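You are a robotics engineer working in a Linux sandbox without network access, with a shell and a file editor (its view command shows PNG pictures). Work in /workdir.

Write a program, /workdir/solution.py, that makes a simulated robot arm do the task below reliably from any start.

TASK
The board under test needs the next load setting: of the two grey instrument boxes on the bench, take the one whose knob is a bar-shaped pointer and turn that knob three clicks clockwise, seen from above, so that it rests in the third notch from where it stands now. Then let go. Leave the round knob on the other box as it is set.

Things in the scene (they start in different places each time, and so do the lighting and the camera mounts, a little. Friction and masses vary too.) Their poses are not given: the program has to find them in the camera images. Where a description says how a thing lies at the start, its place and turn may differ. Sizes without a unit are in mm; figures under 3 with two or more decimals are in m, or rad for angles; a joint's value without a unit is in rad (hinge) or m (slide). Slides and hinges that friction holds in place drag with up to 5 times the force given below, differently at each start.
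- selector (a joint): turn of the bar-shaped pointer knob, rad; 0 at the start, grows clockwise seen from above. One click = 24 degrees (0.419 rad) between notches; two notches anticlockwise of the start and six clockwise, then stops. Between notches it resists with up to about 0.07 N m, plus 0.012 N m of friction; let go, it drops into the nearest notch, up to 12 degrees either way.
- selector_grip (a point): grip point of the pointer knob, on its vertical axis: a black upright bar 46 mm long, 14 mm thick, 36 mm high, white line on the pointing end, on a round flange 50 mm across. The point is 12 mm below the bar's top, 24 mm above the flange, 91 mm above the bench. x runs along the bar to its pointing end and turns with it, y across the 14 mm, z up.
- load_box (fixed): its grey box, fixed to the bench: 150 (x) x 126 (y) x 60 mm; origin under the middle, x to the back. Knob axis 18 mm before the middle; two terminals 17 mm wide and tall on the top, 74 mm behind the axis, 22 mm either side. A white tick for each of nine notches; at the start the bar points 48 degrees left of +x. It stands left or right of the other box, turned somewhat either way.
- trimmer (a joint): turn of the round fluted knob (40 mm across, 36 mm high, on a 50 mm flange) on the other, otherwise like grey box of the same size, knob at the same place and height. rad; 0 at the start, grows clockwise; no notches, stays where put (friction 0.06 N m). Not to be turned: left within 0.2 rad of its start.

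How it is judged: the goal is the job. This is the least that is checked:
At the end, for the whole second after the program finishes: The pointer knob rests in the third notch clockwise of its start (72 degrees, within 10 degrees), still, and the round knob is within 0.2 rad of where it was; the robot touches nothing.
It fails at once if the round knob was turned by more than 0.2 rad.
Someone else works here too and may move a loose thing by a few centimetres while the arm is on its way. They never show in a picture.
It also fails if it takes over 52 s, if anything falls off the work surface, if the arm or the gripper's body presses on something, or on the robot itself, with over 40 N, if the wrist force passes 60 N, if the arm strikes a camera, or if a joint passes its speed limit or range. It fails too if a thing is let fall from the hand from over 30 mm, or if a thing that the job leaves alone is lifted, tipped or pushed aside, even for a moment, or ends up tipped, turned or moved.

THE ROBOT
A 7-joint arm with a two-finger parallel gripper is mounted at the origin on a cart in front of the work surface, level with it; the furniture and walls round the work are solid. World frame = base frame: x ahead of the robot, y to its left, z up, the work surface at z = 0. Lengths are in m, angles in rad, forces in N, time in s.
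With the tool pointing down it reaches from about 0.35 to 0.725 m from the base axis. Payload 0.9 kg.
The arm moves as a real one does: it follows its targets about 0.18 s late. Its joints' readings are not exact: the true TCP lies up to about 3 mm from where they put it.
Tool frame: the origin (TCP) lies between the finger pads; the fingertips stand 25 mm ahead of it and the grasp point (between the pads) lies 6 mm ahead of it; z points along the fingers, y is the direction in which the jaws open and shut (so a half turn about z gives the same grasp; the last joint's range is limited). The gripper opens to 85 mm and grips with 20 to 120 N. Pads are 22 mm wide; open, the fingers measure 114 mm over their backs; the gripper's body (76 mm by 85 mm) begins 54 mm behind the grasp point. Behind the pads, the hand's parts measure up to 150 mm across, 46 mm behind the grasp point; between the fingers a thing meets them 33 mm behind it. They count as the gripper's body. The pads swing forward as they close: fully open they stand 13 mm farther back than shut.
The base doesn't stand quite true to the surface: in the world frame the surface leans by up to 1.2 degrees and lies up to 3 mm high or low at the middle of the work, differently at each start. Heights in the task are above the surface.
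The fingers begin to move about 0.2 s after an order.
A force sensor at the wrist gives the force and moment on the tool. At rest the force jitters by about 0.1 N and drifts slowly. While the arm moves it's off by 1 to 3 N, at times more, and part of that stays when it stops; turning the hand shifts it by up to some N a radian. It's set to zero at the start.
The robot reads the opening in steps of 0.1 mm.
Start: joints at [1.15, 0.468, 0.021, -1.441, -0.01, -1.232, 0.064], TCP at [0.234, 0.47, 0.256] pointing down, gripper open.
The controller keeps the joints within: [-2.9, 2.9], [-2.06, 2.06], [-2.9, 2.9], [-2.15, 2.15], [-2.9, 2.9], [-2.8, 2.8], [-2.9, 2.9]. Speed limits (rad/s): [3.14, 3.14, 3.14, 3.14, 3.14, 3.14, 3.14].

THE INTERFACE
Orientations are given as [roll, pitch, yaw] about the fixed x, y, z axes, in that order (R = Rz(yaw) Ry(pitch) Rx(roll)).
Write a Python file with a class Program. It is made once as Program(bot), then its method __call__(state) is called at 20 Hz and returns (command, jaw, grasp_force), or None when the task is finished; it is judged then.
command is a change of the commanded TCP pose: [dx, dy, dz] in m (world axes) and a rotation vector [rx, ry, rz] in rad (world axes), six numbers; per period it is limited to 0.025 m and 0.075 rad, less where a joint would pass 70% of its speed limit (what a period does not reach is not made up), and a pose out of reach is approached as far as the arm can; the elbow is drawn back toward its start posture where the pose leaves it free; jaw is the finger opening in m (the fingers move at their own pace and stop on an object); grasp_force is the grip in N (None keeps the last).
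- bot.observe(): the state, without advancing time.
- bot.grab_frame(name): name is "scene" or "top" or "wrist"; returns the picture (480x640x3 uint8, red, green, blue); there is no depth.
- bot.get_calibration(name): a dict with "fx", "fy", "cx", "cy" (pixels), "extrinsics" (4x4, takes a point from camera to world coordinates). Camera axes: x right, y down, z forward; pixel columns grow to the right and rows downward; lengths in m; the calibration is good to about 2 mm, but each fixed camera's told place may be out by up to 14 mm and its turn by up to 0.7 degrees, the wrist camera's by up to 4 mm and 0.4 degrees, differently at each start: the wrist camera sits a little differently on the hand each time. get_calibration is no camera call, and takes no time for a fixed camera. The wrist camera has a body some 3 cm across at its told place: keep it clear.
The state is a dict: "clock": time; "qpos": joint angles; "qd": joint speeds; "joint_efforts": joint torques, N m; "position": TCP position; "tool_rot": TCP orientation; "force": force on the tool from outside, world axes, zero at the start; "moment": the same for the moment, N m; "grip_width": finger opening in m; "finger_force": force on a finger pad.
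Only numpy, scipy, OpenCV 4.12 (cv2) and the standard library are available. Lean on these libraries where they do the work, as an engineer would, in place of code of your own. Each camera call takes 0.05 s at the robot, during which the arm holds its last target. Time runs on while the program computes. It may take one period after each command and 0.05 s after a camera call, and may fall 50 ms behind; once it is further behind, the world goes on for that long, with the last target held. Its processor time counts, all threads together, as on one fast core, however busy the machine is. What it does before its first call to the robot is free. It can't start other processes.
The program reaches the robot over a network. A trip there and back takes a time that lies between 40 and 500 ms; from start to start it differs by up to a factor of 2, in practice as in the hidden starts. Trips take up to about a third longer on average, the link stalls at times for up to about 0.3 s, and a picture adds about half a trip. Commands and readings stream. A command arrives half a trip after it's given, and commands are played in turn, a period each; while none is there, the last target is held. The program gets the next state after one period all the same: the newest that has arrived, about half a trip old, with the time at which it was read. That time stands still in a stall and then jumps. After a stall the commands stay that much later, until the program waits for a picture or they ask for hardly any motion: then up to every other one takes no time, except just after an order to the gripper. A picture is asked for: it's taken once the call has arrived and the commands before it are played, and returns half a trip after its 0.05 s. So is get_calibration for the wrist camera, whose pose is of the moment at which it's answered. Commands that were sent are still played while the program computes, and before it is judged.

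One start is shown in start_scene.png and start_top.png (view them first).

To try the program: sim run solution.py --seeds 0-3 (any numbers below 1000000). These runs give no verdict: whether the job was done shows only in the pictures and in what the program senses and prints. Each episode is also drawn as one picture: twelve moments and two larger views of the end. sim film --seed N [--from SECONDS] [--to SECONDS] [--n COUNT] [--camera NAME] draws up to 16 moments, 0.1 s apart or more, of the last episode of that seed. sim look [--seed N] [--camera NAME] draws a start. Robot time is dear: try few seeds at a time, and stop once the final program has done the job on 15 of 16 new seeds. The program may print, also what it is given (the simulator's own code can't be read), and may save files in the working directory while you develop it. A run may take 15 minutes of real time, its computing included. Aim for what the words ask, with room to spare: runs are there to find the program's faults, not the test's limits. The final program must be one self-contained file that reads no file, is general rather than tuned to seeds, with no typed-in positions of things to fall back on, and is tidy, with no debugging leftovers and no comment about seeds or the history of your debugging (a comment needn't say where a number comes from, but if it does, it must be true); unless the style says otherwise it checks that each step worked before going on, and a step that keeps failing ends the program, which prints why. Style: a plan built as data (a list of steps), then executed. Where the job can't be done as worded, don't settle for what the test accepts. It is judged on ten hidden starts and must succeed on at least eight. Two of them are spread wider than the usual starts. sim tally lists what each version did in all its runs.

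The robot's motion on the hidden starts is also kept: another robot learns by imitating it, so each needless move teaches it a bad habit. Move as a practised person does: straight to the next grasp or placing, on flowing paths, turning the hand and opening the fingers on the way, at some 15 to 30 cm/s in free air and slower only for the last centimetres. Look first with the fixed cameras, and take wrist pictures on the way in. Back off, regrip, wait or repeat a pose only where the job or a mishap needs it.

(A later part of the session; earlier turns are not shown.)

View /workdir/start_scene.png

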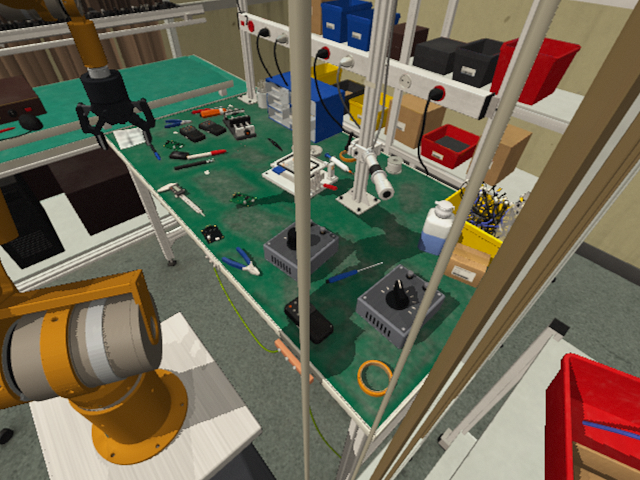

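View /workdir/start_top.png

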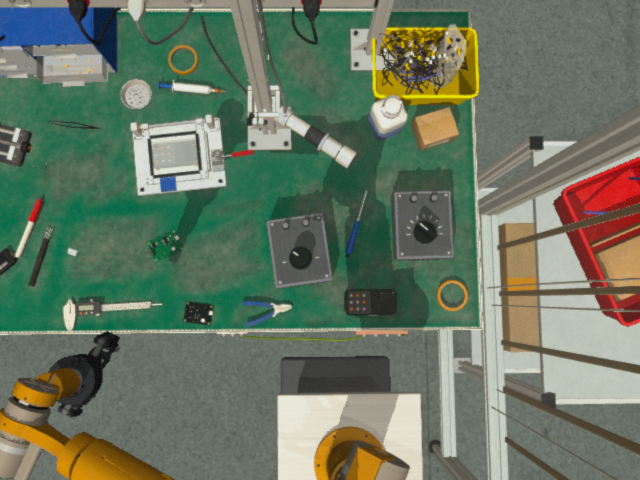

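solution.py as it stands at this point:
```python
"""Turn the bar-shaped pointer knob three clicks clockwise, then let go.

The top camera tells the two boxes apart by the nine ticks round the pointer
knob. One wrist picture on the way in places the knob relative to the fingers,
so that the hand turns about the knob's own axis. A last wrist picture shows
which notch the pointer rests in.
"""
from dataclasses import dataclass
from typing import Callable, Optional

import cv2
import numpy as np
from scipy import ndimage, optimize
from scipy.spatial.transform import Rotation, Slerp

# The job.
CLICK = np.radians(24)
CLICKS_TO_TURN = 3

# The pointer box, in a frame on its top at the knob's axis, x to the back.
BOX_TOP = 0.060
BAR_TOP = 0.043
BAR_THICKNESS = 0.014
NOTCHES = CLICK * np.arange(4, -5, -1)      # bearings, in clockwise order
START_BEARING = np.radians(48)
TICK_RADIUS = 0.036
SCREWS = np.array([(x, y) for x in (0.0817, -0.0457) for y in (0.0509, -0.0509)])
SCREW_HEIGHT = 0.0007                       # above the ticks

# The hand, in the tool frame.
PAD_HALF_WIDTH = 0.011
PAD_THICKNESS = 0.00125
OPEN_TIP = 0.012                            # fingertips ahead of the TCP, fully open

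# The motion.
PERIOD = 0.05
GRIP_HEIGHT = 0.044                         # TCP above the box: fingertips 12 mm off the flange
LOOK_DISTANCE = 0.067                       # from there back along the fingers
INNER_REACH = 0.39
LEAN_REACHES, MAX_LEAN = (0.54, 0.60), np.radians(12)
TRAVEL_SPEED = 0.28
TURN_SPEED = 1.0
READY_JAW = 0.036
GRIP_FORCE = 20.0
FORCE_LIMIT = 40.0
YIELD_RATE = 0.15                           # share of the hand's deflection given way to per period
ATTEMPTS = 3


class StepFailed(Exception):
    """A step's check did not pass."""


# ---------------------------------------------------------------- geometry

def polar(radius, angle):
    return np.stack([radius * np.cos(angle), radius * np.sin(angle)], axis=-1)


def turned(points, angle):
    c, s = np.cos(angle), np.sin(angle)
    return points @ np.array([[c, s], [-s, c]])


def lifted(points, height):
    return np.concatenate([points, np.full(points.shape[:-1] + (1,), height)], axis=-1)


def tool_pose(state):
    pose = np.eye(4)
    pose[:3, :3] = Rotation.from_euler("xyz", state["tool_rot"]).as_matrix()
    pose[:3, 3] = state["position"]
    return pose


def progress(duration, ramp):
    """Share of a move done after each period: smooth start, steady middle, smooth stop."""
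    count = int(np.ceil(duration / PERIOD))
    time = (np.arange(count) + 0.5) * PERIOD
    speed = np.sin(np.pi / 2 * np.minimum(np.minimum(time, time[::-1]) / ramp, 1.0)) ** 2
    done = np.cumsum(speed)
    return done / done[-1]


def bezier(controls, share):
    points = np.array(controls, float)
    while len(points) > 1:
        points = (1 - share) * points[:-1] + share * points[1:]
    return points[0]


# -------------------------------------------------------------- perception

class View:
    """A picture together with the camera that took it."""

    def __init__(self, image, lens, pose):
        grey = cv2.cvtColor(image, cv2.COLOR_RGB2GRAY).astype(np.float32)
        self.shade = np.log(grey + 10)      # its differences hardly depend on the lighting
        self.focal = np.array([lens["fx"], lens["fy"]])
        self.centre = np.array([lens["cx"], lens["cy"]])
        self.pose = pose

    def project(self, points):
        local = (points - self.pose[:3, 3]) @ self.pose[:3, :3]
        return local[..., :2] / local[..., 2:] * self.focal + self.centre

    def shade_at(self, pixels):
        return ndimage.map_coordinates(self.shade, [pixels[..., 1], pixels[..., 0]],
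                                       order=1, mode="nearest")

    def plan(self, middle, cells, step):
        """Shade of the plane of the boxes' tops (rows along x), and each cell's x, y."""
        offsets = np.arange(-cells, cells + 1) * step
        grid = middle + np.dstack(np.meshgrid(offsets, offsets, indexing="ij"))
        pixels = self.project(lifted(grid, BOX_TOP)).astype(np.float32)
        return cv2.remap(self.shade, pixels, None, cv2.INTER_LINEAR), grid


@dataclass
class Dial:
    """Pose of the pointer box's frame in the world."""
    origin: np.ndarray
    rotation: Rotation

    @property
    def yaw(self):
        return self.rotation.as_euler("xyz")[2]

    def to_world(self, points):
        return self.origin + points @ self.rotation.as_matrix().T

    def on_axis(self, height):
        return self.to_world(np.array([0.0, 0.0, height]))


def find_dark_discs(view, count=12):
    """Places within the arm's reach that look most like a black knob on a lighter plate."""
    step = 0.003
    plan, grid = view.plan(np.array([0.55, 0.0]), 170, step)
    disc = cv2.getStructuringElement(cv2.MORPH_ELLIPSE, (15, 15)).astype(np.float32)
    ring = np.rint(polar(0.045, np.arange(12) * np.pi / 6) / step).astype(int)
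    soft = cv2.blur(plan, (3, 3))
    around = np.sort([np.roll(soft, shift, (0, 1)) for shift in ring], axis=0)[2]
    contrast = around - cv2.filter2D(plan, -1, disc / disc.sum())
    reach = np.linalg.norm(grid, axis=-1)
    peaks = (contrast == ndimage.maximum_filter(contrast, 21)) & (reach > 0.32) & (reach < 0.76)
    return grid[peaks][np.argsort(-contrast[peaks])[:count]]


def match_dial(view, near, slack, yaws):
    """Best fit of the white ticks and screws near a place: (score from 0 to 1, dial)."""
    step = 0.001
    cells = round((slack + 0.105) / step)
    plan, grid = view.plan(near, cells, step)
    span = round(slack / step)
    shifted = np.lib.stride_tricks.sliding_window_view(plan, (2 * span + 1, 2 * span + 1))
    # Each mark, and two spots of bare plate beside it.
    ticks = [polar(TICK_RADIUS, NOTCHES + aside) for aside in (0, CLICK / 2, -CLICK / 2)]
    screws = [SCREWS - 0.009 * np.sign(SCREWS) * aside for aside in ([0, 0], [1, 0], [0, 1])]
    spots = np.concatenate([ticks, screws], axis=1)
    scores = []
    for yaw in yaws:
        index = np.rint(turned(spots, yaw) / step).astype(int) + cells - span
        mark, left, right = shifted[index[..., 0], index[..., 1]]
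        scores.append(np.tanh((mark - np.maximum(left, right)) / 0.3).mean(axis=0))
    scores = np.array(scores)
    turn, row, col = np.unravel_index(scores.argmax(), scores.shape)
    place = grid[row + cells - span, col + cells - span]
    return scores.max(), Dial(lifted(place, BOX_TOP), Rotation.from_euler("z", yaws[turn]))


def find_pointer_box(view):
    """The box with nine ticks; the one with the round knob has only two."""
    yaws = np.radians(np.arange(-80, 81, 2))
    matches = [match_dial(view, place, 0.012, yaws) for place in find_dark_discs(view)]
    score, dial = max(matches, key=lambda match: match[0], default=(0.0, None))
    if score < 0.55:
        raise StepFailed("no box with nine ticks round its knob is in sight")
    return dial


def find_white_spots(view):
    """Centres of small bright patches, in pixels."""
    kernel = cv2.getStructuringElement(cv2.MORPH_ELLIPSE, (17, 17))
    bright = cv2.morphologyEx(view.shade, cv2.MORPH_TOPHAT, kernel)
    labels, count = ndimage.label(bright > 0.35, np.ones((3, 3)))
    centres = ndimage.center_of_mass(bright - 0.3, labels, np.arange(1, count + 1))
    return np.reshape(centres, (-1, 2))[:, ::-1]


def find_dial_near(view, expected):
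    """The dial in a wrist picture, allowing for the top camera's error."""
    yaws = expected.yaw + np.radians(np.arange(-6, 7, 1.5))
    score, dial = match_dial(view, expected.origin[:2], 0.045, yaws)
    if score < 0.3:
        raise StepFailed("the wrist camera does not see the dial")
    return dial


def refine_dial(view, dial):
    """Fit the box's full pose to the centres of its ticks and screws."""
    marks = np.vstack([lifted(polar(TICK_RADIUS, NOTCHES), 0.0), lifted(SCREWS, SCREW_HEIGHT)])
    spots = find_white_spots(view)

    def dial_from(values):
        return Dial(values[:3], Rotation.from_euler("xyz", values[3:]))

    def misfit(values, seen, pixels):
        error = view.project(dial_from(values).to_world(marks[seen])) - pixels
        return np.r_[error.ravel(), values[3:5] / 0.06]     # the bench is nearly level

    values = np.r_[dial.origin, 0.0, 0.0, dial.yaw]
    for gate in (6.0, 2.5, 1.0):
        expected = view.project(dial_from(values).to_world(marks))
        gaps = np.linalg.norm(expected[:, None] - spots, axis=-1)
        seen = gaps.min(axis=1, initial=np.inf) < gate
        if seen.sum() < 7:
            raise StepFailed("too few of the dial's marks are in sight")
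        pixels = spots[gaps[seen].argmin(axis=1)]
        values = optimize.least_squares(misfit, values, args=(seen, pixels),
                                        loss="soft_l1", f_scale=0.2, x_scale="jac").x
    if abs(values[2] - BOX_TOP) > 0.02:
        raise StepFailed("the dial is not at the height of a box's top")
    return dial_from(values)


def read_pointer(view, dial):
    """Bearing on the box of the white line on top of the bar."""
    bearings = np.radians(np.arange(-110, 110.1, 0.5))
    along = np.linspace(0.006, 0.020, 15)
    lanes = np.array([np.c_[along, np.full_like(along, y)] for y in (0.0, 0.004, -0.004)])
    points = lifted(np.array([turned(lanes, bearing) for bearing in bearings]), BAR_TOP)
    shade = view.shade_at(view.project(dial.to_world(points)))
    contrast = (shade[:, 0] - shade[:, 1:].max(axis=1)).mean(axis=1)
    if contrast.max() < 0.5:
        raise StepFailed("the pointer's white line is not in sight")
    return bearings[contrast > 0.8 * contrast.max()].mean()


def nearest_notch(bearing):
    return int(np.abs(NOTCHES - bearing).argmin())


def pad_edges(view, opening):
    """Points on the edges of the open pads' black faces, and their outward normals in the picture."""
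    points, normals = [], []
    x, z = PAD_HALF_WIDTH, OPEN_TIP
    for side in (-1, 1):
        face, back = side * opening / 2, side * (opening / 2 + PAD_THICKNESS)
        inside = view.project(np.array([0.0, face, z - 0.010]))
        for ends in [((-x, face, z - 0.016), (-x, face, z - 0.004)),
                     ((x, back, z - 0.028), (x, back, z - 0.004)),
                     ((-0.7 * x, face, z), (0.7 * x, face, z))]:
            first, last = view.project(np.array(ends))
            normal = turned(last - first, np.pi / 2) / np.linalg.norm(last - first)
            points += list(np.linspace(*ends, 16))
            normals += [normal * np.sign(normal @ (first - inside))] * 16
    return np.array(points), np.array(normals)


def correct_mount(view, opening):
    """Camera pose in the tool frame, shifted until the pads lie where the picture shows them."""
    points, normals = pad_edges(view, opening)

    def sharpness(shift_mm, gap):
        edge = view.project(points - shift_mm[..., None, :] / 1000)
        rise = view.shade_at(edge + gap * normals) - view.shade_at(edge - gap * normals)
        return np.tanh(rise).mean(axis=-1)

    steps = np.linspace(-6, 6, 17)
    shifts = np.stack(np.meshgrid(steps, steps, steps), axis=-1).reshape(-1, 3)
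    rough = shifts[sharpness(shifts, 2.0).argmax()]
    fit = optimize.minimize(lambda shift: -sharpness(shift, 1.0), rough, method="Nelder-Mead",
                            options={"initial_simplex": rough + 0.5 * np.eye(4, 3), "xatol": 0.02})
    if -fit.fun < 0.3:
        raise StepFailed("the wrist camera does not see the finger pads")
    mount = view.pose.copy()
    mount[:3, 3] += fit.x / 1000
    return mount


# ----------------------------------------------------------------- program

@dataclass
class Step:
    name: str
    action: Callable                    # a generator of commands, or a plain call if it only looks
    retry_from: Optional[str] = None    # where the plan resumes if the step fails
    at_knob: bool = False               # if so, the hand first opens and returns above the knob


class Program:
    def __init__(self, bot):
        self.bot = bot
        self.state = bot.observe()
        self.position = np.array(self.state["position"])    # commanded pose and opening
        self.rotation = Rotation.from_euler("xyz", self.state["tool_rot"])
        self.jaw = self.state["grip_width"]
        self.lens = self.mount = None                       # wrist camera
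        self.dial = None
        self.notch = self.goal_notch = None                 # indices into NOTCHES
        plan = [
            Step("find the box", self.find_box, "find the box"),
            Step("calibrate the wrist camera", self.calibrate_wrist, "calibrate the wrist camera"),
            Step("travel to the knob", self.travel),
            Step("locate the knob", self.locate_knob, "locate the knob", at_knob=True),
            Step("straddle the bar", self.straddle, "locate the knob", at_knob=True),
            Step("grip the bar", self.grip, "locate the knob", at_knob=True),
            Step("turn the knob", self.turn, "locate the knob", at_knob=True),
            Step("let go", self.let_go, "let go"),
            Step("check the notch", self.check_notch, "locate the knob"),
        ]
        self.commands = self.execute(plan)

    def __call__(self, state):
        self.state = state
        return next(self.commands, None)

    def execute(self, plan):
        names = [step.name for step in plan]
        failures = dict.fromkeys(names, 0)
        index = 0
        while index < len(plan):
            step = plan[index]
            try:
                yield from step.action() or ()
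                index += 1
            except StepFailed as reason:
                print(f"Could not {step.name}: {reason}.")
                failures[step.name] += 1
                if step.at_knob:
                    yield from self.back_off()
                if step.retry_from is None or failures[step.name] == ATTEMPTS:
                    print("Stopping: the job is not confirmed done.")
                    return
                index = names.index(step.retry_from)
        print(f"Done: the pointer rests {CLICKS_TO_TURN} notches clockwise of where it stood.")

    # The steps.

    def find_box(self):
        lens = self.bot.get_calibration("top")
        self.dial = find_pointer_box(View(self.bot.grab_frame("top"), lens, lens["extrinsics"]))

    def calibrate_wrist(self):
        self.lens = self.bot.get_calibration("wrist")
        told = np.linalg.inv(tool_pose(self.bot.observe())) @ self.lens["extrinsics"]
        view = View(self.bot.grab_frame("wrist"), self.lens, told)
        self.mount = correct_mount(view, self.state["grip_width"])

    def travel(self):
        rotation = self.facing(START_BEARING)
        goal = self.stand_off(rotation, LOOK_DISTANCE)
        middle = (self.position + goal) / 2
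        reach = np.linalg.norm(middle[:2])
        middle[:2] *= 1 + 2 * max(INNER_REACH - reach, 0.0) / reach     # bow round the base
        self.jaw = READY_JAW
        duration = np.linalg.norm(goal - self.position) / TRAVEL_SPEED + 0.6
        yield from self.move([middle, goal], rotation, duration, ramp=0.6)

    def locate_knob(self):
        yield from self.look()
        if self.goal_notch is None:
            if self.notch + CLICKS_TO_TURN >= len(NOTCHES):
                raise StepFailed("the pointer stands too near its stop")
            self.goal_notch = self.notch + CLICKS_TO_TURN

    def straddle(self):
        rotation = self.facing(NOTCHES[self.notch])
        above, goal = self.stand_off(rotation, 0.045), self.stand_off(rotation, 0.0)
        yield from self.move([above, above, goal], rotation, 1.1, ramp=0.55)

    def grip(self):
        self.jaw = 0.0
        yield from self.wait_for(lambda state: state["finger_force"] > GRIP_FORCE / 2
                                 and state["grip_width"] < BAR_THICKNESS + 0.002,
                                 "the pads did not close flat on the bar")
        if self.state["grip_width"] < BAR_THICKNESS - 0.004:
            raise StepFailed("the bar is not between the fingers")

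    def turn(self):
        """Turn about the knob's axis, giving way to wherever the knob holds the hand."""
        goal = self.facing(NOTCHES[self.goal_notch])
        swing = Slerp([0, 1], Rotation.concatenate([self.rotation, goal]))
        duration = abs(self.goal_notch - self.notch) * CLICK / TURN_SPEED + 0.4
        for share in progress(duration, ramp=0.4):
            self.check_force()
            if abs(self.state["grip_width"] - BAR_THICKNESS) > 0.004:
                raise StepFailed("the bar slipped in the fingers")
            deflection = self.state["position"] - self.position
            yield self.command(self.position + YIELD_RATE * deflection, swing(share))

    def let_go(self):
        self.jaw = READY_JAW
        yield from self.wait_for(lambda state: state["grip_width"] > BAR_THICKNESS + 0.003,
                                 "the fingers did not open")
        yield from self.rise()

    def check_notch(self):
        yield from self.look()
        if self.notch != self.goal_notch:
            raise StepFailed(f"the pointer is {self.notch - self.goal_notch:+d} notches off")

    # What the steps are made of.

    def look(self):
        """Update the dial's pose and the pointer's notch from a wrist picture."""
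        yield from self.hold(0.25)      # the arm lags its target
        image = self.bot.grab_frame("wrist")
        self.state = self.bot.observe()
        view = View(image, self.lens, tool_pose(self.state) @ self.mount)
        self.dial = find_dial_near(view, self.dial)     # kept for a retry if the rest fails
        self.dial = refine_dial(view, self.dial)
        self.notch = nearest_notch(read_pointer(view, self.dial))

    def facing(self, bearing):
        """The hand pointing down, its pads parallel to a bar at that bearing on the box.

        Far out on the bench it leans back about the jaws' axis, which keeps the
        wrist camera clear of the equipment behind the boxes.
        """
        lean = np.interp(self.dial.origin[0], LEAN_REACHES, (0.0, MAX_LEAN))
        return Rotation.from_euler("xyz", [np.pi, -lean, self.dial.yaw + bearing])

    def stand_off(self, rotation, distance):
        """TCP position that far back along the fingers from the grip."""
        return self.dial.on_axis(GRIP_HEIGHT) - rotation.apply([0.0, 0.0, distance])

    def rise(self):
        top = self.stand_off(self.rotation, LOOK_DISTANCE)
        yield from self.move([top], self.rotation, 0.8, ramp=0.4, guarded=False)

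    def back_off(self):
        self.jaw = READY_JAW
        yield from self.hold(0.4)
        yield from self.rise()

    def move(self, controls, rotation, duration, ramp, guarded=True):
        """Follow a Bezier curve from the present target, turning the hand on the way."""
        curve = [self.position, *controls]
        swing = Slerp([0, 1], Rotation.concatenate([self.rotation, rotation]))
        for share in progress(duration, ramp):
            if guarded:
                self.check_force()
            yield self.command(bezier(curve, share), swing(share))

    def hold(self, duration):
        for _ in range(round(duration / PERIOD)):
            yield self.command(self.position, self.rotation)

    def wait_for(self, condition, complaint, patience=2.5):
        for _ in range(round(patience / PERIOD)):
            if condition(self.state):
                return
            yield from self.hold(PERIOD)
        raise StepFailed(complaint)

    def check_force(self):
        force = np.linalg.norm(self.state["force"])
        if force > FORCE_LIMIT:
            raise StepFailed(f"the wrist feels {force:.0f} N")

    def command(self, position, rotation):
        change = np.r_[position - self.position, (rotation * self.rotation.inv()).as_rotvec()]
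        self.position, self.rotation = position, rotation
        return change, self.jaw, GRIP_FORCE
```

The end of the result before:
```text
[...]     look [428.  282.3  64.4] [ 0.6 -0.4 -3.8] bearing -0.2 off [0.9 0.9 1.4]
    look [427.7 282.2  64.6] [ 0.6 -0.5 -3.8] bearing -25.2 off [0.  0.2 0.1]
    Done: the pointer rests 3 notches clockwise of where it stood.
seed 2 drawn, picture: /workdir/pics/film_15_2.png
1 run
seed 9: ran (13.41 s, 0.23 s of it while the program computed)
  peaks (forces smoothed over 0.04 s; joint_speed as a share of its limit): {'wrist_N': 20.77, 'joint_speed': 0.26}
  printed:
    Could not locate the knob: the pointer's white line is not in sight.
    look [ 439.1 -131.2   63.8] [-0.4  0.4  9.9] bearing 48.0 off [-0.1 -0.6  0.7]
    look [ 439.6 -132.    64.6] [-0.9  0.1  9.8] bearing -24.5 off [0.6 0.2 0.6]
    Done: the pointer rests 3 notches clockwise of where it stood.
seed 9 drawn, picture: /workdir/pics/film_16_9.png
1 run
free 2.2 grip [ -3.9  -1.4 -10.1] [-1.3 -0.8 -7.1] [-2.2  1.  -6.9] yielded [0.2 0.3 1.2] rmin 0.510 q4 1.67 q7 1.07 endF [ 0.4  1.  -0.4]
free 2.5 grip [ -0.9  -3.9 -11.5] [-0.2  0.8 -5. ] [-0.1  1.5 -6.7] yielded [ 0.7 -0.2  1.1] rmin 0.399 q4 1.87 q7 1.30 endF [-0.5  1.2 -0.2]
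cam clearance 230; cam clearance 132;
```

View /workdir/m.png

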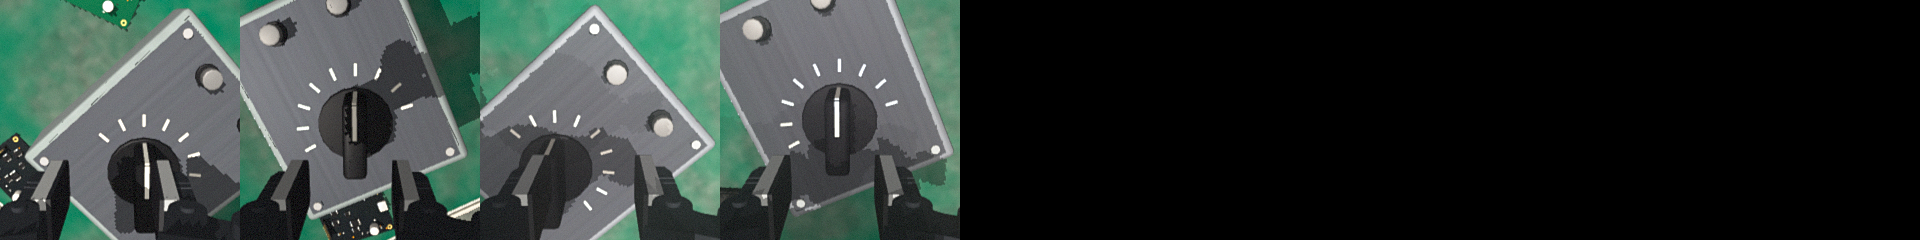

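```bash
cd /workdir; python3 - <<'E'
s=open('solution.py').read()
def rep(a,b):
    global s
    assert a in s,a
    s=s.replace(a,b)
rep("START_BEARING = np.radians(48)\n","START_NOTCH = 2                             # 48 degrees left of x\n")
rep("self.facing(START_BEARING)","self.facing(START_NOTCH)")
rep("self.facing(NOTCHES[self.notch])","self.facing(self.notch)")
rep("self.facing(NOTCHES[self.goal_notch])","self.facing(self.goal_notch)")
rep("def facing(self, bearing):","def facing(self, notch):")
rep("parallel to a bar at that bearing on the box.","parallel to the bar when it is in that notch.")
rep("self.dial.yaw + bearing])","self.dial.yaw + NOTCHES[notch]])")
rep("""            if self.notch + CLICKS_TO_TURN >= len(NOTCHES):
                raise StepFailed("the pointer stands too near its stop")
""","""            if self.notch != START_NOTCH:
                raise StepFailed("the pointer is not seen in its starting notch")
""")
rep("        goal = self.stand_off(rotation, LOOK_DISTANCE)\n","        goal = self.stand_off(rotation, LOOK_DISTANCE) - rotation.apply([LOOK_SETBACK, 0.0, 0.0])\n")
rep("INNER_REACH = 0.39\n","LOOK_SETBACK = 0.010                        # keeps the fingers from hiding the pointer\nINNER_REACH = 0.39\n")
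rep("READY_JAW = 0.036","READY_JAW = 0.042")
rep("        while index < len(plan):\n","        while self.goal_notch is None or self.notch != self.goal_notch:\n")
rep("""    def execute(self, plan):
""",'''    def execute(self, plan):
        """Work through the plan until the released pointer is seen in the goal notch."""
''')
rep("the pointer is {self.notch - self.goal_notch:+d} notches off","the pointer is off by {self.notch - self.goal_notch:+d} clicks")
rep("LEAN_REACHES, MAX_LEAN = (0.54, 0.60), np.radians(12)\n","MAX_LEAN = np.radians(12)\nLEAN_REACHES = (0.54, 0.60)                 # the lean grows between these distances ahead\n")
rep("TRAVEL_SPEED = 0.28\nTURN_SPEED = 1.0\n","TRAVEL_SPEED = 0.28                         # m/s\nTURN_SPEED = 1.0                            # rad/s\n")
rep("        self.notch = self.goal_notch = None                 # indices into NOTCHES","        self.notch = self.goal_notch = None                 # last seen and wanted, in NOTCHES")
open('solution.py','w').write(s)
E
cat solution.py; sim run solution.py --seeds 100-107
```

```text
"""Turn the bar-shaped pointer knob three clicks clockwise, then let go.

The top camera tells the two boxes apart by the nine ticks round the pointer
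knob. One wrist picture on the way in places the knob relative to the fingers,
so that the hand turns about the knob's own axis. A last wrist picture shows
which notch the pointer rests in.
"""
from dataclasses import dataclass
from typing import Callable, Optional

import cv2
import numpy as np
from scipy import ndimage, optimize
from scipy.spatial.transform import Rotation, Slerp

# The job.
CLICK = np.radians(24)
CLICKS_TO_TURN = 3

# The pointer box, in a frame on its top at the knob's axis, x to the back.
BOX_TOP = 0.060
BAR_TOP = 0.043
BAR_THICKNESS = 0.014
NOTCHES = CLICK * np.arange(4, -5, -1)      # bearings, in clockwise order
START_NOTCH = 2                             # 48 degrees left of x
TICK_RADIUS = 0.036
SCREWS = np.array([(x, y) for x in (0.0817, -0.0457) for y in (0.0509, -0.0509)])
SCREW_HEIGHT = 0.0007                       # above the ticks

# The hand, in the tool frame.
PAD_HALF_WIDTH = 0.011
PAD_THICKNESS = 0.00125
OPEN_TIP = 0.012                            # fingertips ahead of the TCP, fully open

# The motion.
PERIOD = 0.05
GRIP_HEIGHT = 0.044                         # TCP above the box: fingertips 12 mm off the flange
LOOK_DISTANCE = 0.067                       # from there back along the fingers
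LOOK_SETBACK = 0.010                        # keeps the fingers from hiding the pointer
INNER_REACH = 0.39
MAX_LEAN = np.radians(12)
LEAN_REACHES = (0.54, 0.60)                 # the lean grows between these distances ahead
TRAVEL_SPEED = 0.28                         # m/s
TURN_SPEED = 1.0                            # rad/s
READY_JAW = 0.042
GRIP_FORCE = 20.0
FORCE_LIMIT = 40.0
YIELD_RATE = 0.15                           # share of the hand's deflection given way to per period
ATTEMPTS = 3


class StepFailed(Exception):
    """A step's check did not pass."""


# ---------------------------------------------------------------- geometry

def polar(radius, angle):
    return np.stack([radius * np.cos(angle), radius * np.sin(angle)], axis=-1)


def turned(points, angle):
    c, s = np.cos(angle), np.sin(angle)
    return points @ np.array([[c, s], [-s, c]])


def lifted(points, height):
    return np.concatenate([points, np.full(points.shape[:-1] + (1,), height)], axis=-1)


def tool_pose(state):
    pose = np.eye(4)
    pose[:3, :3] = Rotation.from_euler("xyz", state["tool_rot"]).as_matrix()
    pose[:3, 3] = state["position"]
    return pose


def progress(duration, ramp):
    """Share of a move done after each period: smooth start, steady middle, smooth stop."""
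    count = int(np.ceil(duration / PERIOD))
    time = (np.arange(count) + 0.5) * PERIOD
    speed = np.sin(np.pi / 2 * np.minimum(np.minimum(time, time[::-1]) / ramp, 1.0)) ** 2
    done = np.cumsum(speed)
    return done / done[-1]


def bezier(controls, share):
    points = np.array(controls, float)
    while len(points) > 1:
        points = (1 - share) * points[:-1] + share * points[1:]
    return points[0]


# -------------------------------------------------------------- perception

class View:
    """A picture together with the camera that took it."""

    def __init__(self, image, lens, pose):
        grey = cv2.cvtColor(image, cv2.COLOR_RGB2GRAY).astype(np.float32)
        self.shade = np.log(grey + 10)      # its differences hardly depend on the lighting
        self.focal = np.array([lens["fx"], lens["fy"]])
        self.centre = np.array([lens["cx"], lens["cy"]])
        self.pose = pose

    def project(self, points):
        local = (points - self.pose[:3, 3]) @ self.pose[:3, :3]
        return local[..., :2] / local[..., 2:] * self.focal + self.centre

    def shade_at(self, pixels):
        return ndimage.map_coordinates(self.shade, [pixels[..., 1], pixels[..., 0]],
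                                       order=1, mode="nearest")

    def plan(self, middle, cells, step):
        """Shade of the plane of the boxes' tops (rows along x), and each cell's x, y."""
        offsets = np.arange(-cells, cells + 1) * step
        grid = middle + np.dstack(np.meshgrid(offsets, offsets, indexing="ij"))
        pixels = self.project(lifted(grid, BOX_TOP)).astype(np.float32)
        return cv2.remap(self.shade, pixels, None, cv2.INTER_LINEAR), grid


@dataclass
class Dial:
    """Pose of the pointer box's frame in the world."""
    origin: np.ndarray
    rotation: Rotation

    @property
    def yaw(self):
        return self.rotation.as_euler("xyz")[2]

    def to_world(self, points):
        return self.origin + points @ self.rotation.as_matrix().T

    def on_axis(self, height):
        return self.to_world(np.array([0.0, 0.0, height]))


def find_dark_discs(view, count=12):
    """Places within the arm's reach that look most like a black knob on a lighter plate."""
    step = 0.003
    plan, grid = view.plan(np.array([0.55, 0.0]), 170, step)
    disc = cv2.getStructuringElement(cv2.MORPH_ELLIPSE, (15, 15)).astype(np.float32)
    ring = np.rint(polar(0.045, np.arange(12) * np.pi / 6) / step).astype(int)
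    soft = cv2.blur(plan, (3, 3))
    around = np.sort([np.roll(soft, shift, (0, 1)) for shift in ring], axis=0)[2]
    contrast = around - cv2.filter2D(plan, -1, disc / disc.sum())
    reach = np.linalg.norm(grid, axis=-1)
    peaks = (contrast == ndimage.maximum_filter(contrast, 21)) & (reach > 0.32) & (reach < 0.76)
    return grid[peaks][np.argsort(-contrast[peaks])[:count]]


def match_dial(view, near, slack, yaws):
    """Best fit of the white ticks and screws near a place: (score from 0 to 1, dial)."""
    step = 0.001
    cells = round((slack + 0.105) / step)
    plan, grid = view.plan(near, cells, step)
    span = round(slack / step)
    shifted = np.lib.stride_tricks.sliding_window_view(plan, (2 * span + 1, 2 * span + 1))
    # Each mark, and two spots of bare plate beside it.
    ticks = [polar(TICK_RADIUS, NOTCHES + aside) for aside in (0, CLICK / 2, -CLICK / 2)]
    screws = [SCREWS - 0.009 * np.sign(SCREWS) * aside for aside in ([0, 0], [1, 0], [0, 1])]
    spots = np.concatenate([ticks, screws], axis=1)
    scores = []
    for yaw in yaws:
        index = np.rint(turned(spots, yaw) / step).astype(int) + cells - span
        mark, left, right = shifted[index[..., 0], index[..., 1]]
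        scores.append(np.tanh((mark - np.maximum(left, right)) / 0.3).mean(axis=0))
    scores = np.array(scores)
    turn, row, col = np.unravel_index(scores.argmax(), scores.shape)
    place = grid[row + cells - span, col + cells - span]
    return scores.max(), Dial(lifted(place, BOX_TOP), Rotation.from_euler("z", yaws[turn]))


def find_pointer_box(view):
    """The box with nine ticks; the one with the round knob has only two."""
    yaws = np.radians(np.arange(-80, 81, 2))
    matches = [match_dial(view, place, 0.012, yaws) for place in find_dark_discs(view)]
    score, dial = max(matches, key=lambda match: match[0], default=(0.0, None))
    if score < 0.55:
        raise StepFailed("no box with nine ticks round its knob is in sight")
    return dial


def find_white_spots(view):
    """Centres of small bright patches, in pixels."""
    kernel = cv2.getStructuringElement(cv2.MORPH_ELLIPSE, (17, 17))
    bright = cv2.morphologyEx(view.shade, cv2.MORPH_TOPHAT, kernel)
    labels, count = ndimage.label(bright > 0.35, np.ones((3, 3)))
    centres = ndimage.center_of_mass(bright - 0.3, labels, np.arange(1, count + 1))
    return np.reshape(centres, (-1, 2))[:, ::-1]


def find_dial_near(view, expected):
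    """The dial in a wrist picture, allowing for the top camera's error."""
    yaws = expected.yaw + np.radians(np.arange(-6, 7, 1.5))
    score, dial = match_dial(view, expected.origin[:2], 0.045, yaws)
    if score < 0.3:
        raise StepFailed("the wrist camera does not see the dial")
    return dial


def refine_dial(view, dial):
    """Fit the box's full pose to the centres of its ticks and screws."""
    marks = np.vstack([lifted(polar(TICK_RADIUS, NOTCHES), 0.0), lifted(SCREWS, SCREW_HEIGHT)])
    spots = find_white_spots(view)

    def dial_from(values):
        return Dial(values[:3], Rotation.from_euler("xyz", values[3:]))

    def misfit(values, seen, pixels):
        error = view.project(dial_from(values).to_world(marks[seen])) - pixels
        return np.r_[error.ravel(), values[3:5] / 0.06]     # the bench is nearly level

    values = np.r_[dial.origin, 0.0, 0.0, dial.yaw]
    for gate in (6.0, 2.5, 1.0):
        expected = view.project(dial_from(values).to_world(marks))
        gaps = np.linalg.norm(expected[:, None] - spots, axis=-1)
        seen = gaps.min(axis=1, initial=np.inf) < gate
        if seen.sum() < 7:
            raise StepFailed("too few of the dial's marks are in sight")
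        pixels = spots[gaps[seen].argmin(axis=1)]
        values = optimize.least_squares(misfit, values, args=(seen, pixels),
                                        loss="soft_l1", f_scale=0.2, x_scale="jac").x
    if abs(values[2] - BOX_TOP) > 0.02:
        raise StepFailed("the dial is not at the height of a box's top")
    return dial_from(values)


def read_pointer(view, dial):
    """Bearing on the box of the white line on top of the bar."""
    bearings = np.radians(np.arange(-110, 110.1, 0.5))
    along = np.linspace(0.006, 0.020, 15)
    lanes = np.array([np.c_[along, np.full_like(along, y)] for y in (0.0, 0.004, -0.004)])
    points = lifted(np.array([turned(lanes, bearing) for bearing in bearings]), BAR_TOP)
    shade = view.shade_at(view.project(dial.to_world(points)))
    contrast = (shade[:, 0] - shade[:, 1:].max(axis=1)).mean(axis=1)
    if contrast.max() < 0.5:
        raise StepFailed("the pointer's white line is not in sight")
    return bearings[contrast > 0.8 * contrast.max()].mean()


def nearest_notch(bearing):
    return int(np.abs(NOTCHES - bearing).argmin())


def pad_edges(view, opening):
    """Points on the edges of the open pads' black faces, and their outward normals in the picture."""
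    points, normals = [], []
    x, z = PAD_HALF_WIDTH, OPEN_TIP
    for side in (-1, 1):
        face, back = side * opening / 2, side * (opening / 2 + PAD_THICKNESS)
        inside = view.project(np.array([0.0, face, z - 0.010]))
        for ends in [((-x, face, z - 0.016), (-x, face, z - 0.004)),
                     ((x, back, z - 0.028), (x, back, z - 0.004)),
                     ((-0.7 * x, face, z), (0.7 * x, face, z))]:
            first, last = view.project(np.array(ends))
            normal = turned(last - first, np.pi / 2) / np.linalg.norm(last - first)
            points += list(np.linspace(*ends, 16))
            normals += [normal * np.sign(normal @ (first - inside))] * 16
    return np.array(points), np.array(normals)


def correct_mount(view, opening):
    """Camera pose in the tool frame, shifted until the pads lie where the picture shows them."""
    points, normals = pad_edges(view, opening)

    def sharpness(shift_mm, gap):
        edge = view.project(points - shift_mm[..., None, :] / 1000)
        rise = view.shade_at(edge + gap * normals) - view.shade_at(edge - gap * normals)
        return np.tanh(rise).mean(axis=-1)

    steps = np.linspace(-6, 6, 17)
    shifts = np.stack(np.meshgrid(steps, steps, steps), axis=-1).reshape(-1, 3)
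    rough = shifts[sharpness(shifts, 2.0).argmax()]
    fit = optimize.minimize(lambda shift: -sharpness(shift, 1.0), rough, method="Nelder-Mead",
                            options={"initial_simplex": rough + 0.5 * np.eye(4, 3), "xatol": 0.02})
    if -fit.fun < 0.3:
        raise StepFailed("the wrist camera does not see the finger pads")
    mount = view.pose.copy()
    mount[:3, 3] += fit.x / 1000
    return mount


# ----------------------------------------------------------------- program

@dataclass
class Step:
    name: str
    action: Callable                    # a generator of commands, or a plain call if it only looks
    retry_from: Optional[str] = None    # where the plan resumes if the step fails
    at_knob: bool = False               # if so, the hand first opens and returns above the knob


class Program:
    def __init__(self, bot):
        self.bot = bot
        self.state = bot.observe()
        self.position = np.array(self.state["position"])    # commanded pose and opening
        self.rotation = Rotation.from_euler("xyz", self.state["tool_rot"])
        self.jaw = self.state["grip_width"]
        self.lens = self.mount = None                       # wrist camera
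        self.dial = None
        self.notch = self.goal_notch = None                 # last seen and wanted, in NOTCHES
        plan = [
            Step("find the box", self.find_box, "find the box"),
            Step("calibrate the wrist camera", self.calibrate_wrist, "calibrate the wrist camera"),
            Step("travel to the knob", self.travel),
            Step("locate the knob", self.locate_knob, "locate the knob", at_knob=True),
            Step("straddle the bar", self.straddle, "locate the knob", at_knob=True),
            Step("grip the bar", self.grip, "locate the knob", at_knob=True),
            Step("turn the knob", self.turn, "locate the knob", at_knob=True),
            Step("let go", self.let_go, "let go"),
            Step("check the notch", self.check_notch, "locate the knob"),
        ]
        self.commands = self.execute(plan)

    def __call__(self, state):
        self.state = state
        return next(self.commands, None)

    def execute(self, plan):
        """Work through the plan until the released pointer is seen in the goal notch."""
        names = [step.name for step in plan]
        failures = dict.fromkeys(names, 0)
        index = 0
        while self.goal_notch is None or self.notch != self.goal_notch:
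            step = plan[index]
            try:
                yield from step.action() or ()
                index += 1
            except StepFailed as reason:
                print(f"Could not {step.name}: {reason}.")
                failures[step.name] += 1
                if step.at_knob:
                    yield from self.back_off()
                if step.retry_from is None or failures[step.name] == ATTEMPTS:
                    print("Stopping: the job is not confirmed done.")
                    return
                index = names.index(step.retry_from)
        print(f"Done: the pointer rests {CLICKS_TO_TURN} notches clockwise of where it stood.")

    # The steps.

    def find_box(self):
        lens = self.bot.get_calibration("top")
        self.dial = find_pointer_box(View(self.bot.grab_frame("top"), lens, lens["extrinsics"]))

    def calibrate_wrist(self):
        self.lens = self.bot.get_calibration("wrist")
        told = np.linalg.inv(tool_pose(self.bot.observe())) @ self.lens["extrinsics"]
        view = View(self.bot.grab_frame("wrist"), self.lens, told)
        self.mount = correct_mount(view, self.state["grip_width"])

    def travel(self):
        rotation = self.facing(START_NOTCH)
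        goal = self.stand_off(rotation, LOOK_DISTANCE) - rotation.apply([LOOK_SETBACK, 0.0, 0.0])
        middle = (self.position + goal) / 2
        reach = np.linalg.norm(middle[:2])
        middle[:2] *= 1 + 2 * max(INNER_REACH - reach, 0.0) / reach     # bow round the base
        self.jaw = READY_JAW
        duration = np.linalg.norm(goal - self.position) / TRAVEL_SPEED + 0.6
        yield from self.move([middle, goal], rotation, duration, ramp=0.6)

    def locate_knob(self):
        yield from self.look()
        if self.goal_notch is None:
            if self.notch != START_NOTCH:
                raise StepFailed("the pointer is not seen in its starting notch")
            self.goal_notch = self.notch + CLICKS_TO_TURN

    def straddle(self):
        rotation = self.facing(self.notch)
        above, goal = self.stand_off(rotation, 0.045), self.stand_off(rotation, 0.0)
        yield from self.move([above, above, goal], rotation, 1.1, ramp=0.55)

    def grip(self):
        self.jaw = 0.0
        yield from self.wait_for(lambda state: state["finger_force"] > GRIP_FORCE / 2
                                 and state["grip_width"] < BAR_THICKNESS + 0.002,
                                 "the pads did not close flat on the bar")
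        if self.state["grip_width"] < BAR_THICKNESS - 0.004:
            raise StepFailed("the bar is not between the fingers")

    def turn(self):
        """Turn about the knob's axis, giving way to wherever the knob holds the hand."""
        goal = self.facing(self.goal_notch)
        swing = Slerp([0, 1], Rotation.concatenate([self.rotation, goal]))
        duration = abs(self.goal_notch - self.notch) * CLICK / TURN_SPEED + 0.4
        for share in progress(duration, ramp=0.4):
            self.check_force()
            if abs(self.state["grip_width"] - BAR_THICKNESS) > 0.004:
                raise StepFailed("the bar slipped in the fingers")
            deflection = self.state["position"] - self.position
            yield self.command(self.position + YIELD_RATE * deflection, swing(share))

    def let_go(self):
        self.jaw = READY_JAW
        yield from self.wait_for(lambda state: state["grip_width"] > BAR_THICKNESS + 0.003,
                                 "the fingers did not open")
        yield from self.rise()

    def check_notch(self):
        yield from self.look()
        if self.notch != self.goal_notch:
            raise StepFailed(f"the pointer is off by {self.notch - self.goal_notch:+d} clicks")

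    # What the steps are made of.

    def look(self):
        """Update the dial's pose and the pointer's notch from a wrist picture."""
        yield from self.hold(0.25)      # the arm lags its target
        image = self.bot.grab_frame("wrist")
        self.state = self.bot.observe()
        view = View(image, self.lens, tool_pose(self.state) @ self.mount)
        self.dial = find_dial_near(view, self.dial)     # kept for a retry if the rest fails
        self.dial = refine_dial(view, self.dial)
        self.notch = nearest_notch(read_pointer(view, self.dial))

    def facing(self, notch):
        """The hand pointing down, its pads parallel to the bar when it is in that notch.

        Far out on the bench it leans back about the jaws' axis, which keeps the
        wrist camera clear of the equipment behind the boxes.
        """
        lean = np.interp(self.dial.origin[0], LEAN_REACHES, (0.0, MAX_LEAN))
        return Rotation.from_euler("xyz", [np.pi, -lean, self.dial.yaw + NOTCHES[notch]])

    def stand_off(self, rotation, distance):
        """TCP position that far back along the fingers from the grip."""
        return self.dial.on_axis(GRIP_HEIGHT) - rotation.apply([0.0, 0.0, distance])

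    def rise(self):
        top = self.stand_off(self.rotation, LOOK_DISTANCE)
        yield from self.move([top], self.rotation, 0.8, ramp=0.4, guarded=False)

    def back_off(self):
        self.jaw = READY_JAW
        yield from self.hold(0.4)
        yield from self.rise()

    def move(self, controls, rotation, duration, ramp, guarded=True):
        """Follow a Bezier curve from the present target, turning the hand on the way."""
        curve = [self.position, *controls]
        swing = Slerp([0, 1], Rotation.concatenate([self.rotation, rotation]))
        for share in progress(duration, ramp):
            if guarded:
                self.check_force()
            yield self.command(bezier(curve, share), swing(share))

    def hold(self, duration):
        for _ in range(round(duration / PERIOD)):
            yield self.command(self.position, self.rotation)

    def wait_for(self, condition, complaint, patience=2.5):
        for _ in range(round(patience / PERIOD)):
            if condition(self.state):
                return
            yield from self.hold(PERIOD)
        raise StepFailed(complaint)

    def check_force(self):
        force = np.linalg.norm(self.state["force"])
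        if force > FORCE_LIMIT:
            raise StepFailed(f"the wrist feels {force:.0f} N")

    def command(self, position, rotation):
        change = np.r_[position - self.position, (rotation * self.rotation.inv()).as_rotvec()]
        self.position, self.rotation = position, rotation
        return change, self.jaw, GRIP_FORCE
seed 100: ran (11.71 s, 0.33 s of it while the program computed)
  peaks (forces smoothed over 0.04 s; joint_speed as a share of its limit): {'wrist_N': 18.06, 'joint_speed': 0.27}
  printed:
    Done: the pointer rests 3 notches clockwise of where it stood.
seed 101: ran (12.1 s, 0.28 s of it while the program computed)
  peaks (forces smoothed over 0.04 s; joint_speed as a share of its limit): {'wrist_N': 18.17, 'joint_speed': 0.27}
  printed:
    Done: the pointer rests 3 notches clockwise of where it stood.
seed 102: ran (11.23 s, 0.28 s of it while the program computed)
  peaks (forces smoothed over 0.04 s; joint_speed as a share of its limit): {'wrist_N': 24.69, 'joint_speed': 0.26}
  printed:
    Done: the pointer rests 3 notches clockwise of where it stood.
seed 103: ran (12.35 s, 0.35 s of it while the program computed)
  peaks (forces smoothed over 0.04 s; joint_speed as a share of its limit): {'wrist_N': 23.04, 'joint_speed': 0.26}
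  printed:
    Done: the pointer rests 3 notches clockwise of where it stood.
seed 104: ran (10.97 s, 0.12 s of it while the program computed)
  peaks (forces smoothed over 0.04 s; joint_speed as a share of its limit): {'wrist_N': 19.85, 'joint_speed': 0.26}
  printed:
    Done: the pointer rests 3 notches clockwise of where it stood.
seed 105: ran (11.3 s, 0.49 s of it while the program computed)
  peaks (forces smoothed over 0.04 s; joint_speed as a share of its limit): {'wrist_N': 18.64, 'joint_speed': 0.26}
  printed:
    Done: the pointer rests 3 notches clockwise of where it stood.
seed 106: ran (13.63 s, 0.88 s of it while the program computed)
  peaks (forces smoothed over 0.04 s; joint_speed as a share of its limit): {'wrist_N': 23.17, 'joint_speed': 0.26}
  printed:
    Done: the pointer rests 3 notches clockwise of where it stood.
seed 107: ran (11.62 s, 0.08 s of it while the program computed)
  peaks (forces smoothed over 0.04 s; joint_speed as a share of its limit): {'wrist_N': 24.28, 'joint_speed': 0.26}
  printed:
    Done: the pointer rests 3 notches clockwise of where it stood.
seed 100 drawn, picture: /workdir/pics/film_24_100.png
seed 101 drawn, picture: /workdir/pics/film_24_101.png
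seed 102 drawn, picture: /workdir/pics/film_24_102.png
seed 103 drawn, picture: /workdir/pics/film_24_103.png
seed 104 drawn, picture: /workdir/pics/film_24_104.png
seed 105 drawn, picture: /workdir/pics/film_24_105.png
seed 106 drawn, picture: /workdir/pics/film_24_106.png
seed 107 drawn, picture: /workdir/pics/film_24_107.png
8 run
```

```bash
cd /workdir; sim run solution.py --seeds 108-115 | grep -v drawn; python3 - <<'E'
import cv2,glob,numpy as np
t=[]
for s in range(100,116):
    im=cv2.imread(sorted(glob.glob('pics/film_*_%d.png'%s))[-1]);b=im[675:]
    a=b[110:330,190:410].copy();cv2.putText(a,str(s),(3,18),0,.6,(0,255,255),2)
    t.append(np.hstack([a,cv2.resize(b[135:310,760:1075],(396,220),interpolation=cv2.INTER_CUBIC)]))
t+= [t[0]*0]*2
cv2.imwrite('m.png',np.vstack([np.hstack(t[i:i+3]) for i in range(0,18,3)]))
E
sim tally
```

View /workdir/m.png

```text
seed 108: ran (11.36 s, 0.22 s of it while the program computed)
  peaks (forces smoothed over 0.04 s; joint_speed as a share of its limit): {'wrist_N': 23.14, 'joint_speed': 0.26}
  printed:
    Done: the pointer rests 3 notches clockwise of where it stood.
seed 109: ran (12.5 s, 0.39 s of it while the program computed)
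  peaks (forces smoothed over 0.04 s; joint_speed as a share of its limit): {'wrist_N': 24.33, 'joint_speed': 0.27}
  printed:
    Done: the pointer rests 3 notches clockwise of where it stood.
seed 110: ran (12.59 s, 0.21 s of it while the program computed)
  peaks (forces smoothed over 0.04 s; joint_speed as a share of its limit): {'wrist_N': 20.89, 'joint_speed': 0.28}
  printed:
    Done: the pointer rests 3 notches clockwise of where it stood.
seed 111: ran (10.92 s, 0.21 s of it while the program computed)
  peaks (forces smoothed over 0.04 s; joint_speed as a share of its limit): {'wrist_N': 15.91, 'joint_speed': 0.26}
  printed:
    Done: the pointer rests 3 notches clockwise of where it stood.
seed 112: ran (10.94 s, 0.1 s of it while the program computed)
  peaks (forces smoothed over 0.04 s; joint_speed as a share of its limit): {'wrist_N': 23.0, 'joint_speed': 0.26}
  printed:
    Done: the pointer rests 3 notches clockwise of where it stood.
seed 113: ran (11.55 s, 0.21 s of it while the program computed)
  peaks (forces smoothed over 0.04 s; joint_speed as a share of its limit): {'wrist_N': 16.08, 'joint_speed': 0.26}
  printed:
    Done: the pointer rests 3 notches clockwise of where it stood.
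seed 114: ran (12.63 s, 0.74 s of it while the program computed)
  peaks (forces smoothed over 0.04 s; joint_speed as a share of its limit): {'wrist_N': 20.64, 'joint_speed': 0.3}
  printed:
    Done: the pointer rests 3 notches clockwise of where it stood.
seed 115: ran (12.59 s, 0.27 s of it while the program computed)
  peaks (forces smoothed over 0.04 s; joint_speed as a share of its limit): {'wrist_N': 24.68, 'joint_speed': 0.26}
  printed:
    Done: the pointer rests 3 notches clockwise of where it stood.
8 run
version 1, probe.py: 2 runs, on seeds 0-1; peak wrist force 0 N, highest fall 0 mm, largest shift of a thing to be left alone 0 mm
version 2, dbg.py: 2 runs, on seeds 0-1; peak wrist force 33 N, highest fall 0 mm, largest shift of a thing to be left alone 0 mm
version 3, cal.py: 3 runs, on seeds 9-11; peak wrist force 1 N, highest fall 0 mm, largest shift of a thing to be left alone 0 mm
version 4, dbg.py: 4 runs, on seeds 1,26,32-33; peak wrist force 26 N, highest fall 0 mm, largest shift of a thing to be left alone 0 mm
version 5, dbg.py: 3 runs, on seeds 14,26,32; peak wrist force 26 N, highest fall 0 mm, largest shift of a thing to be left alone 0 mm
version 6, f1.py: 1 runs, on seeds 2; peak wrist force 24 N, highest fall 0 mm, largest shift of a thing to be left alone 0 mm
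version 7, f2.py: 1 runs, on seeds 9; peak wrist force 21 N, highest fall 0 mm, largest shift of a thing to be left alone 0 mm
version 8, solution.py as it stands: 16 runs, on seeds 100-115; peak wrist force 25 N, highest fall 0 mm, largest shift of a thing to be left alone 0 mm
```

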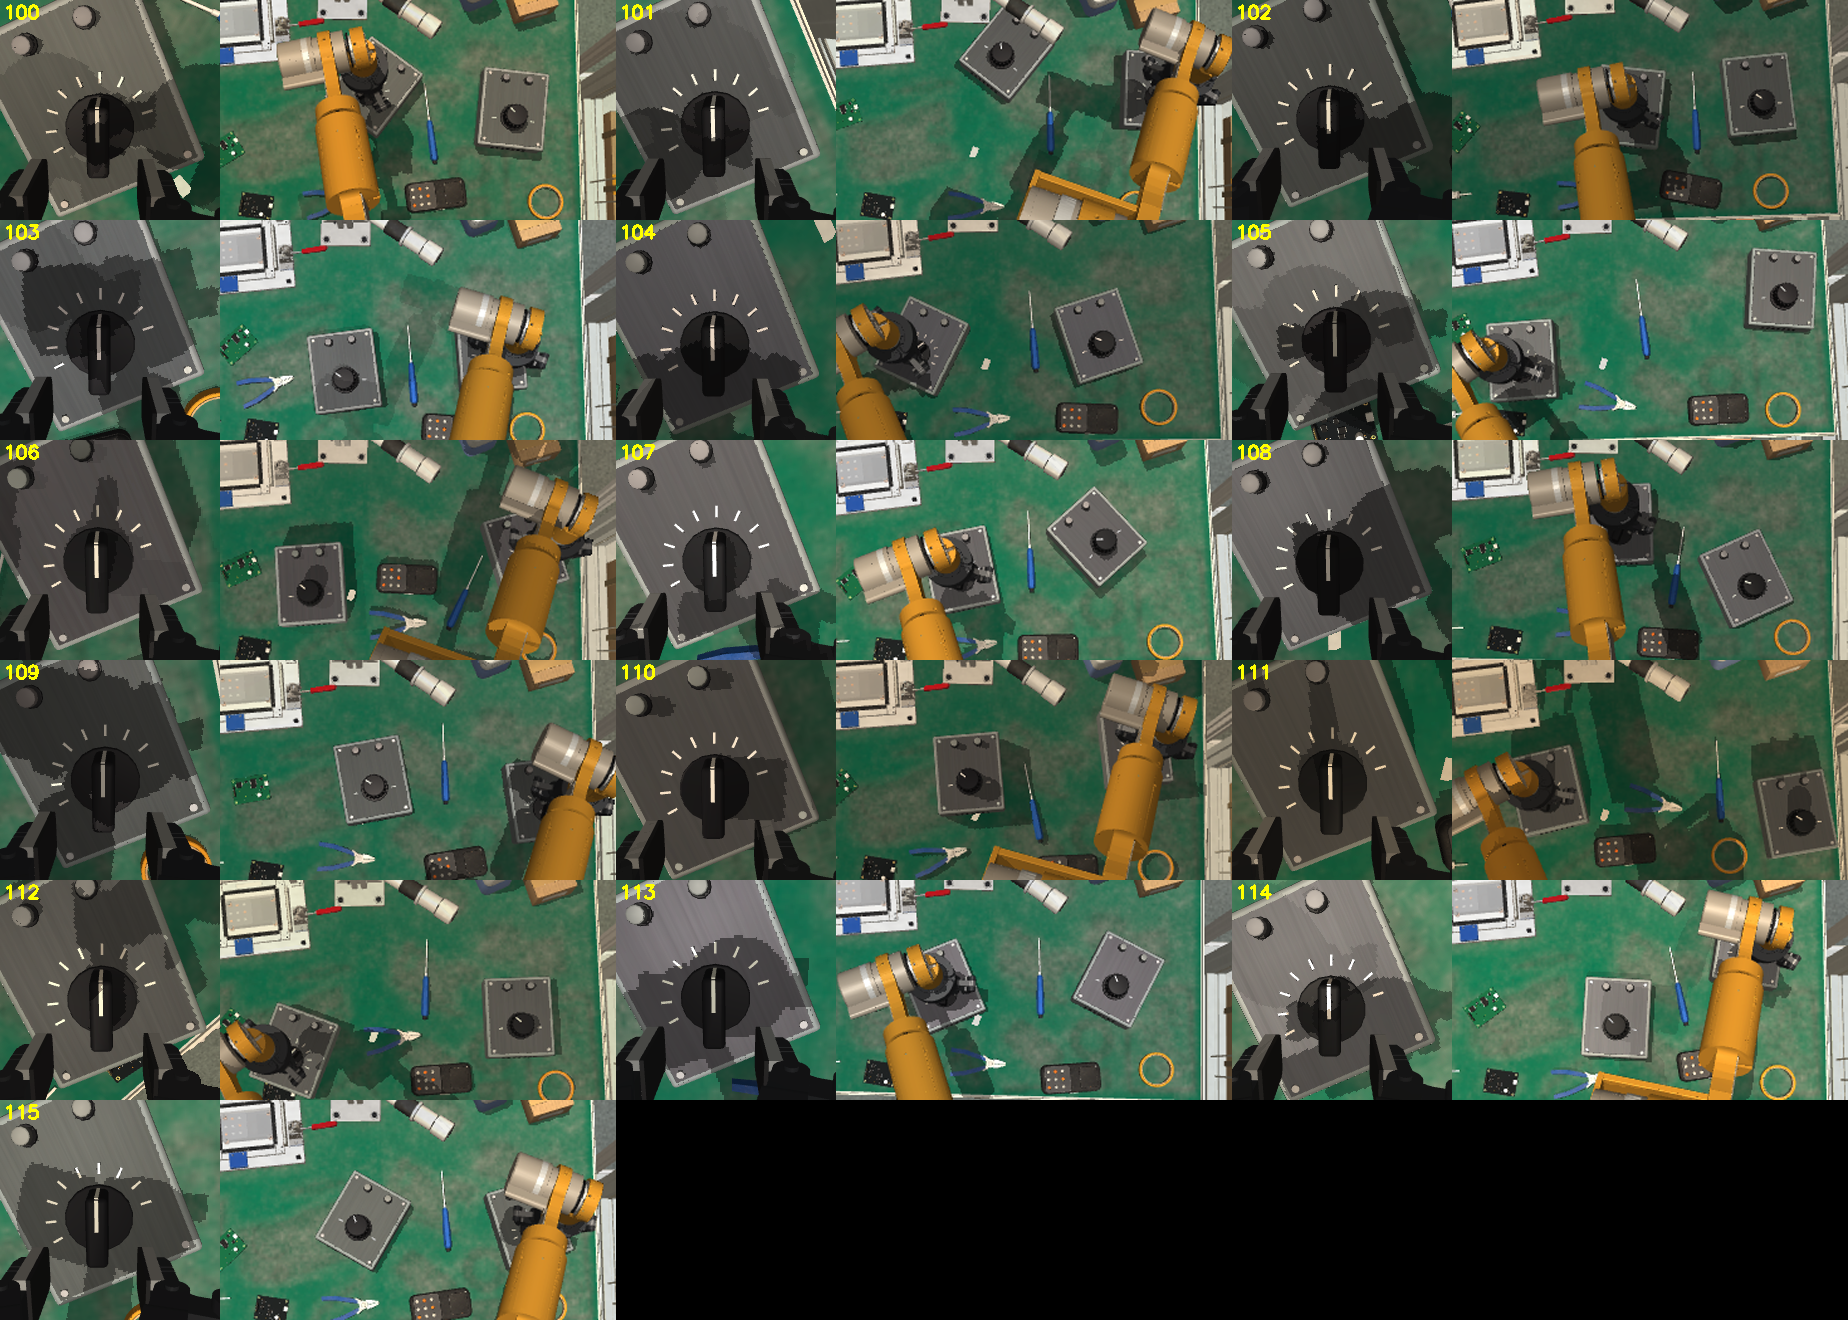

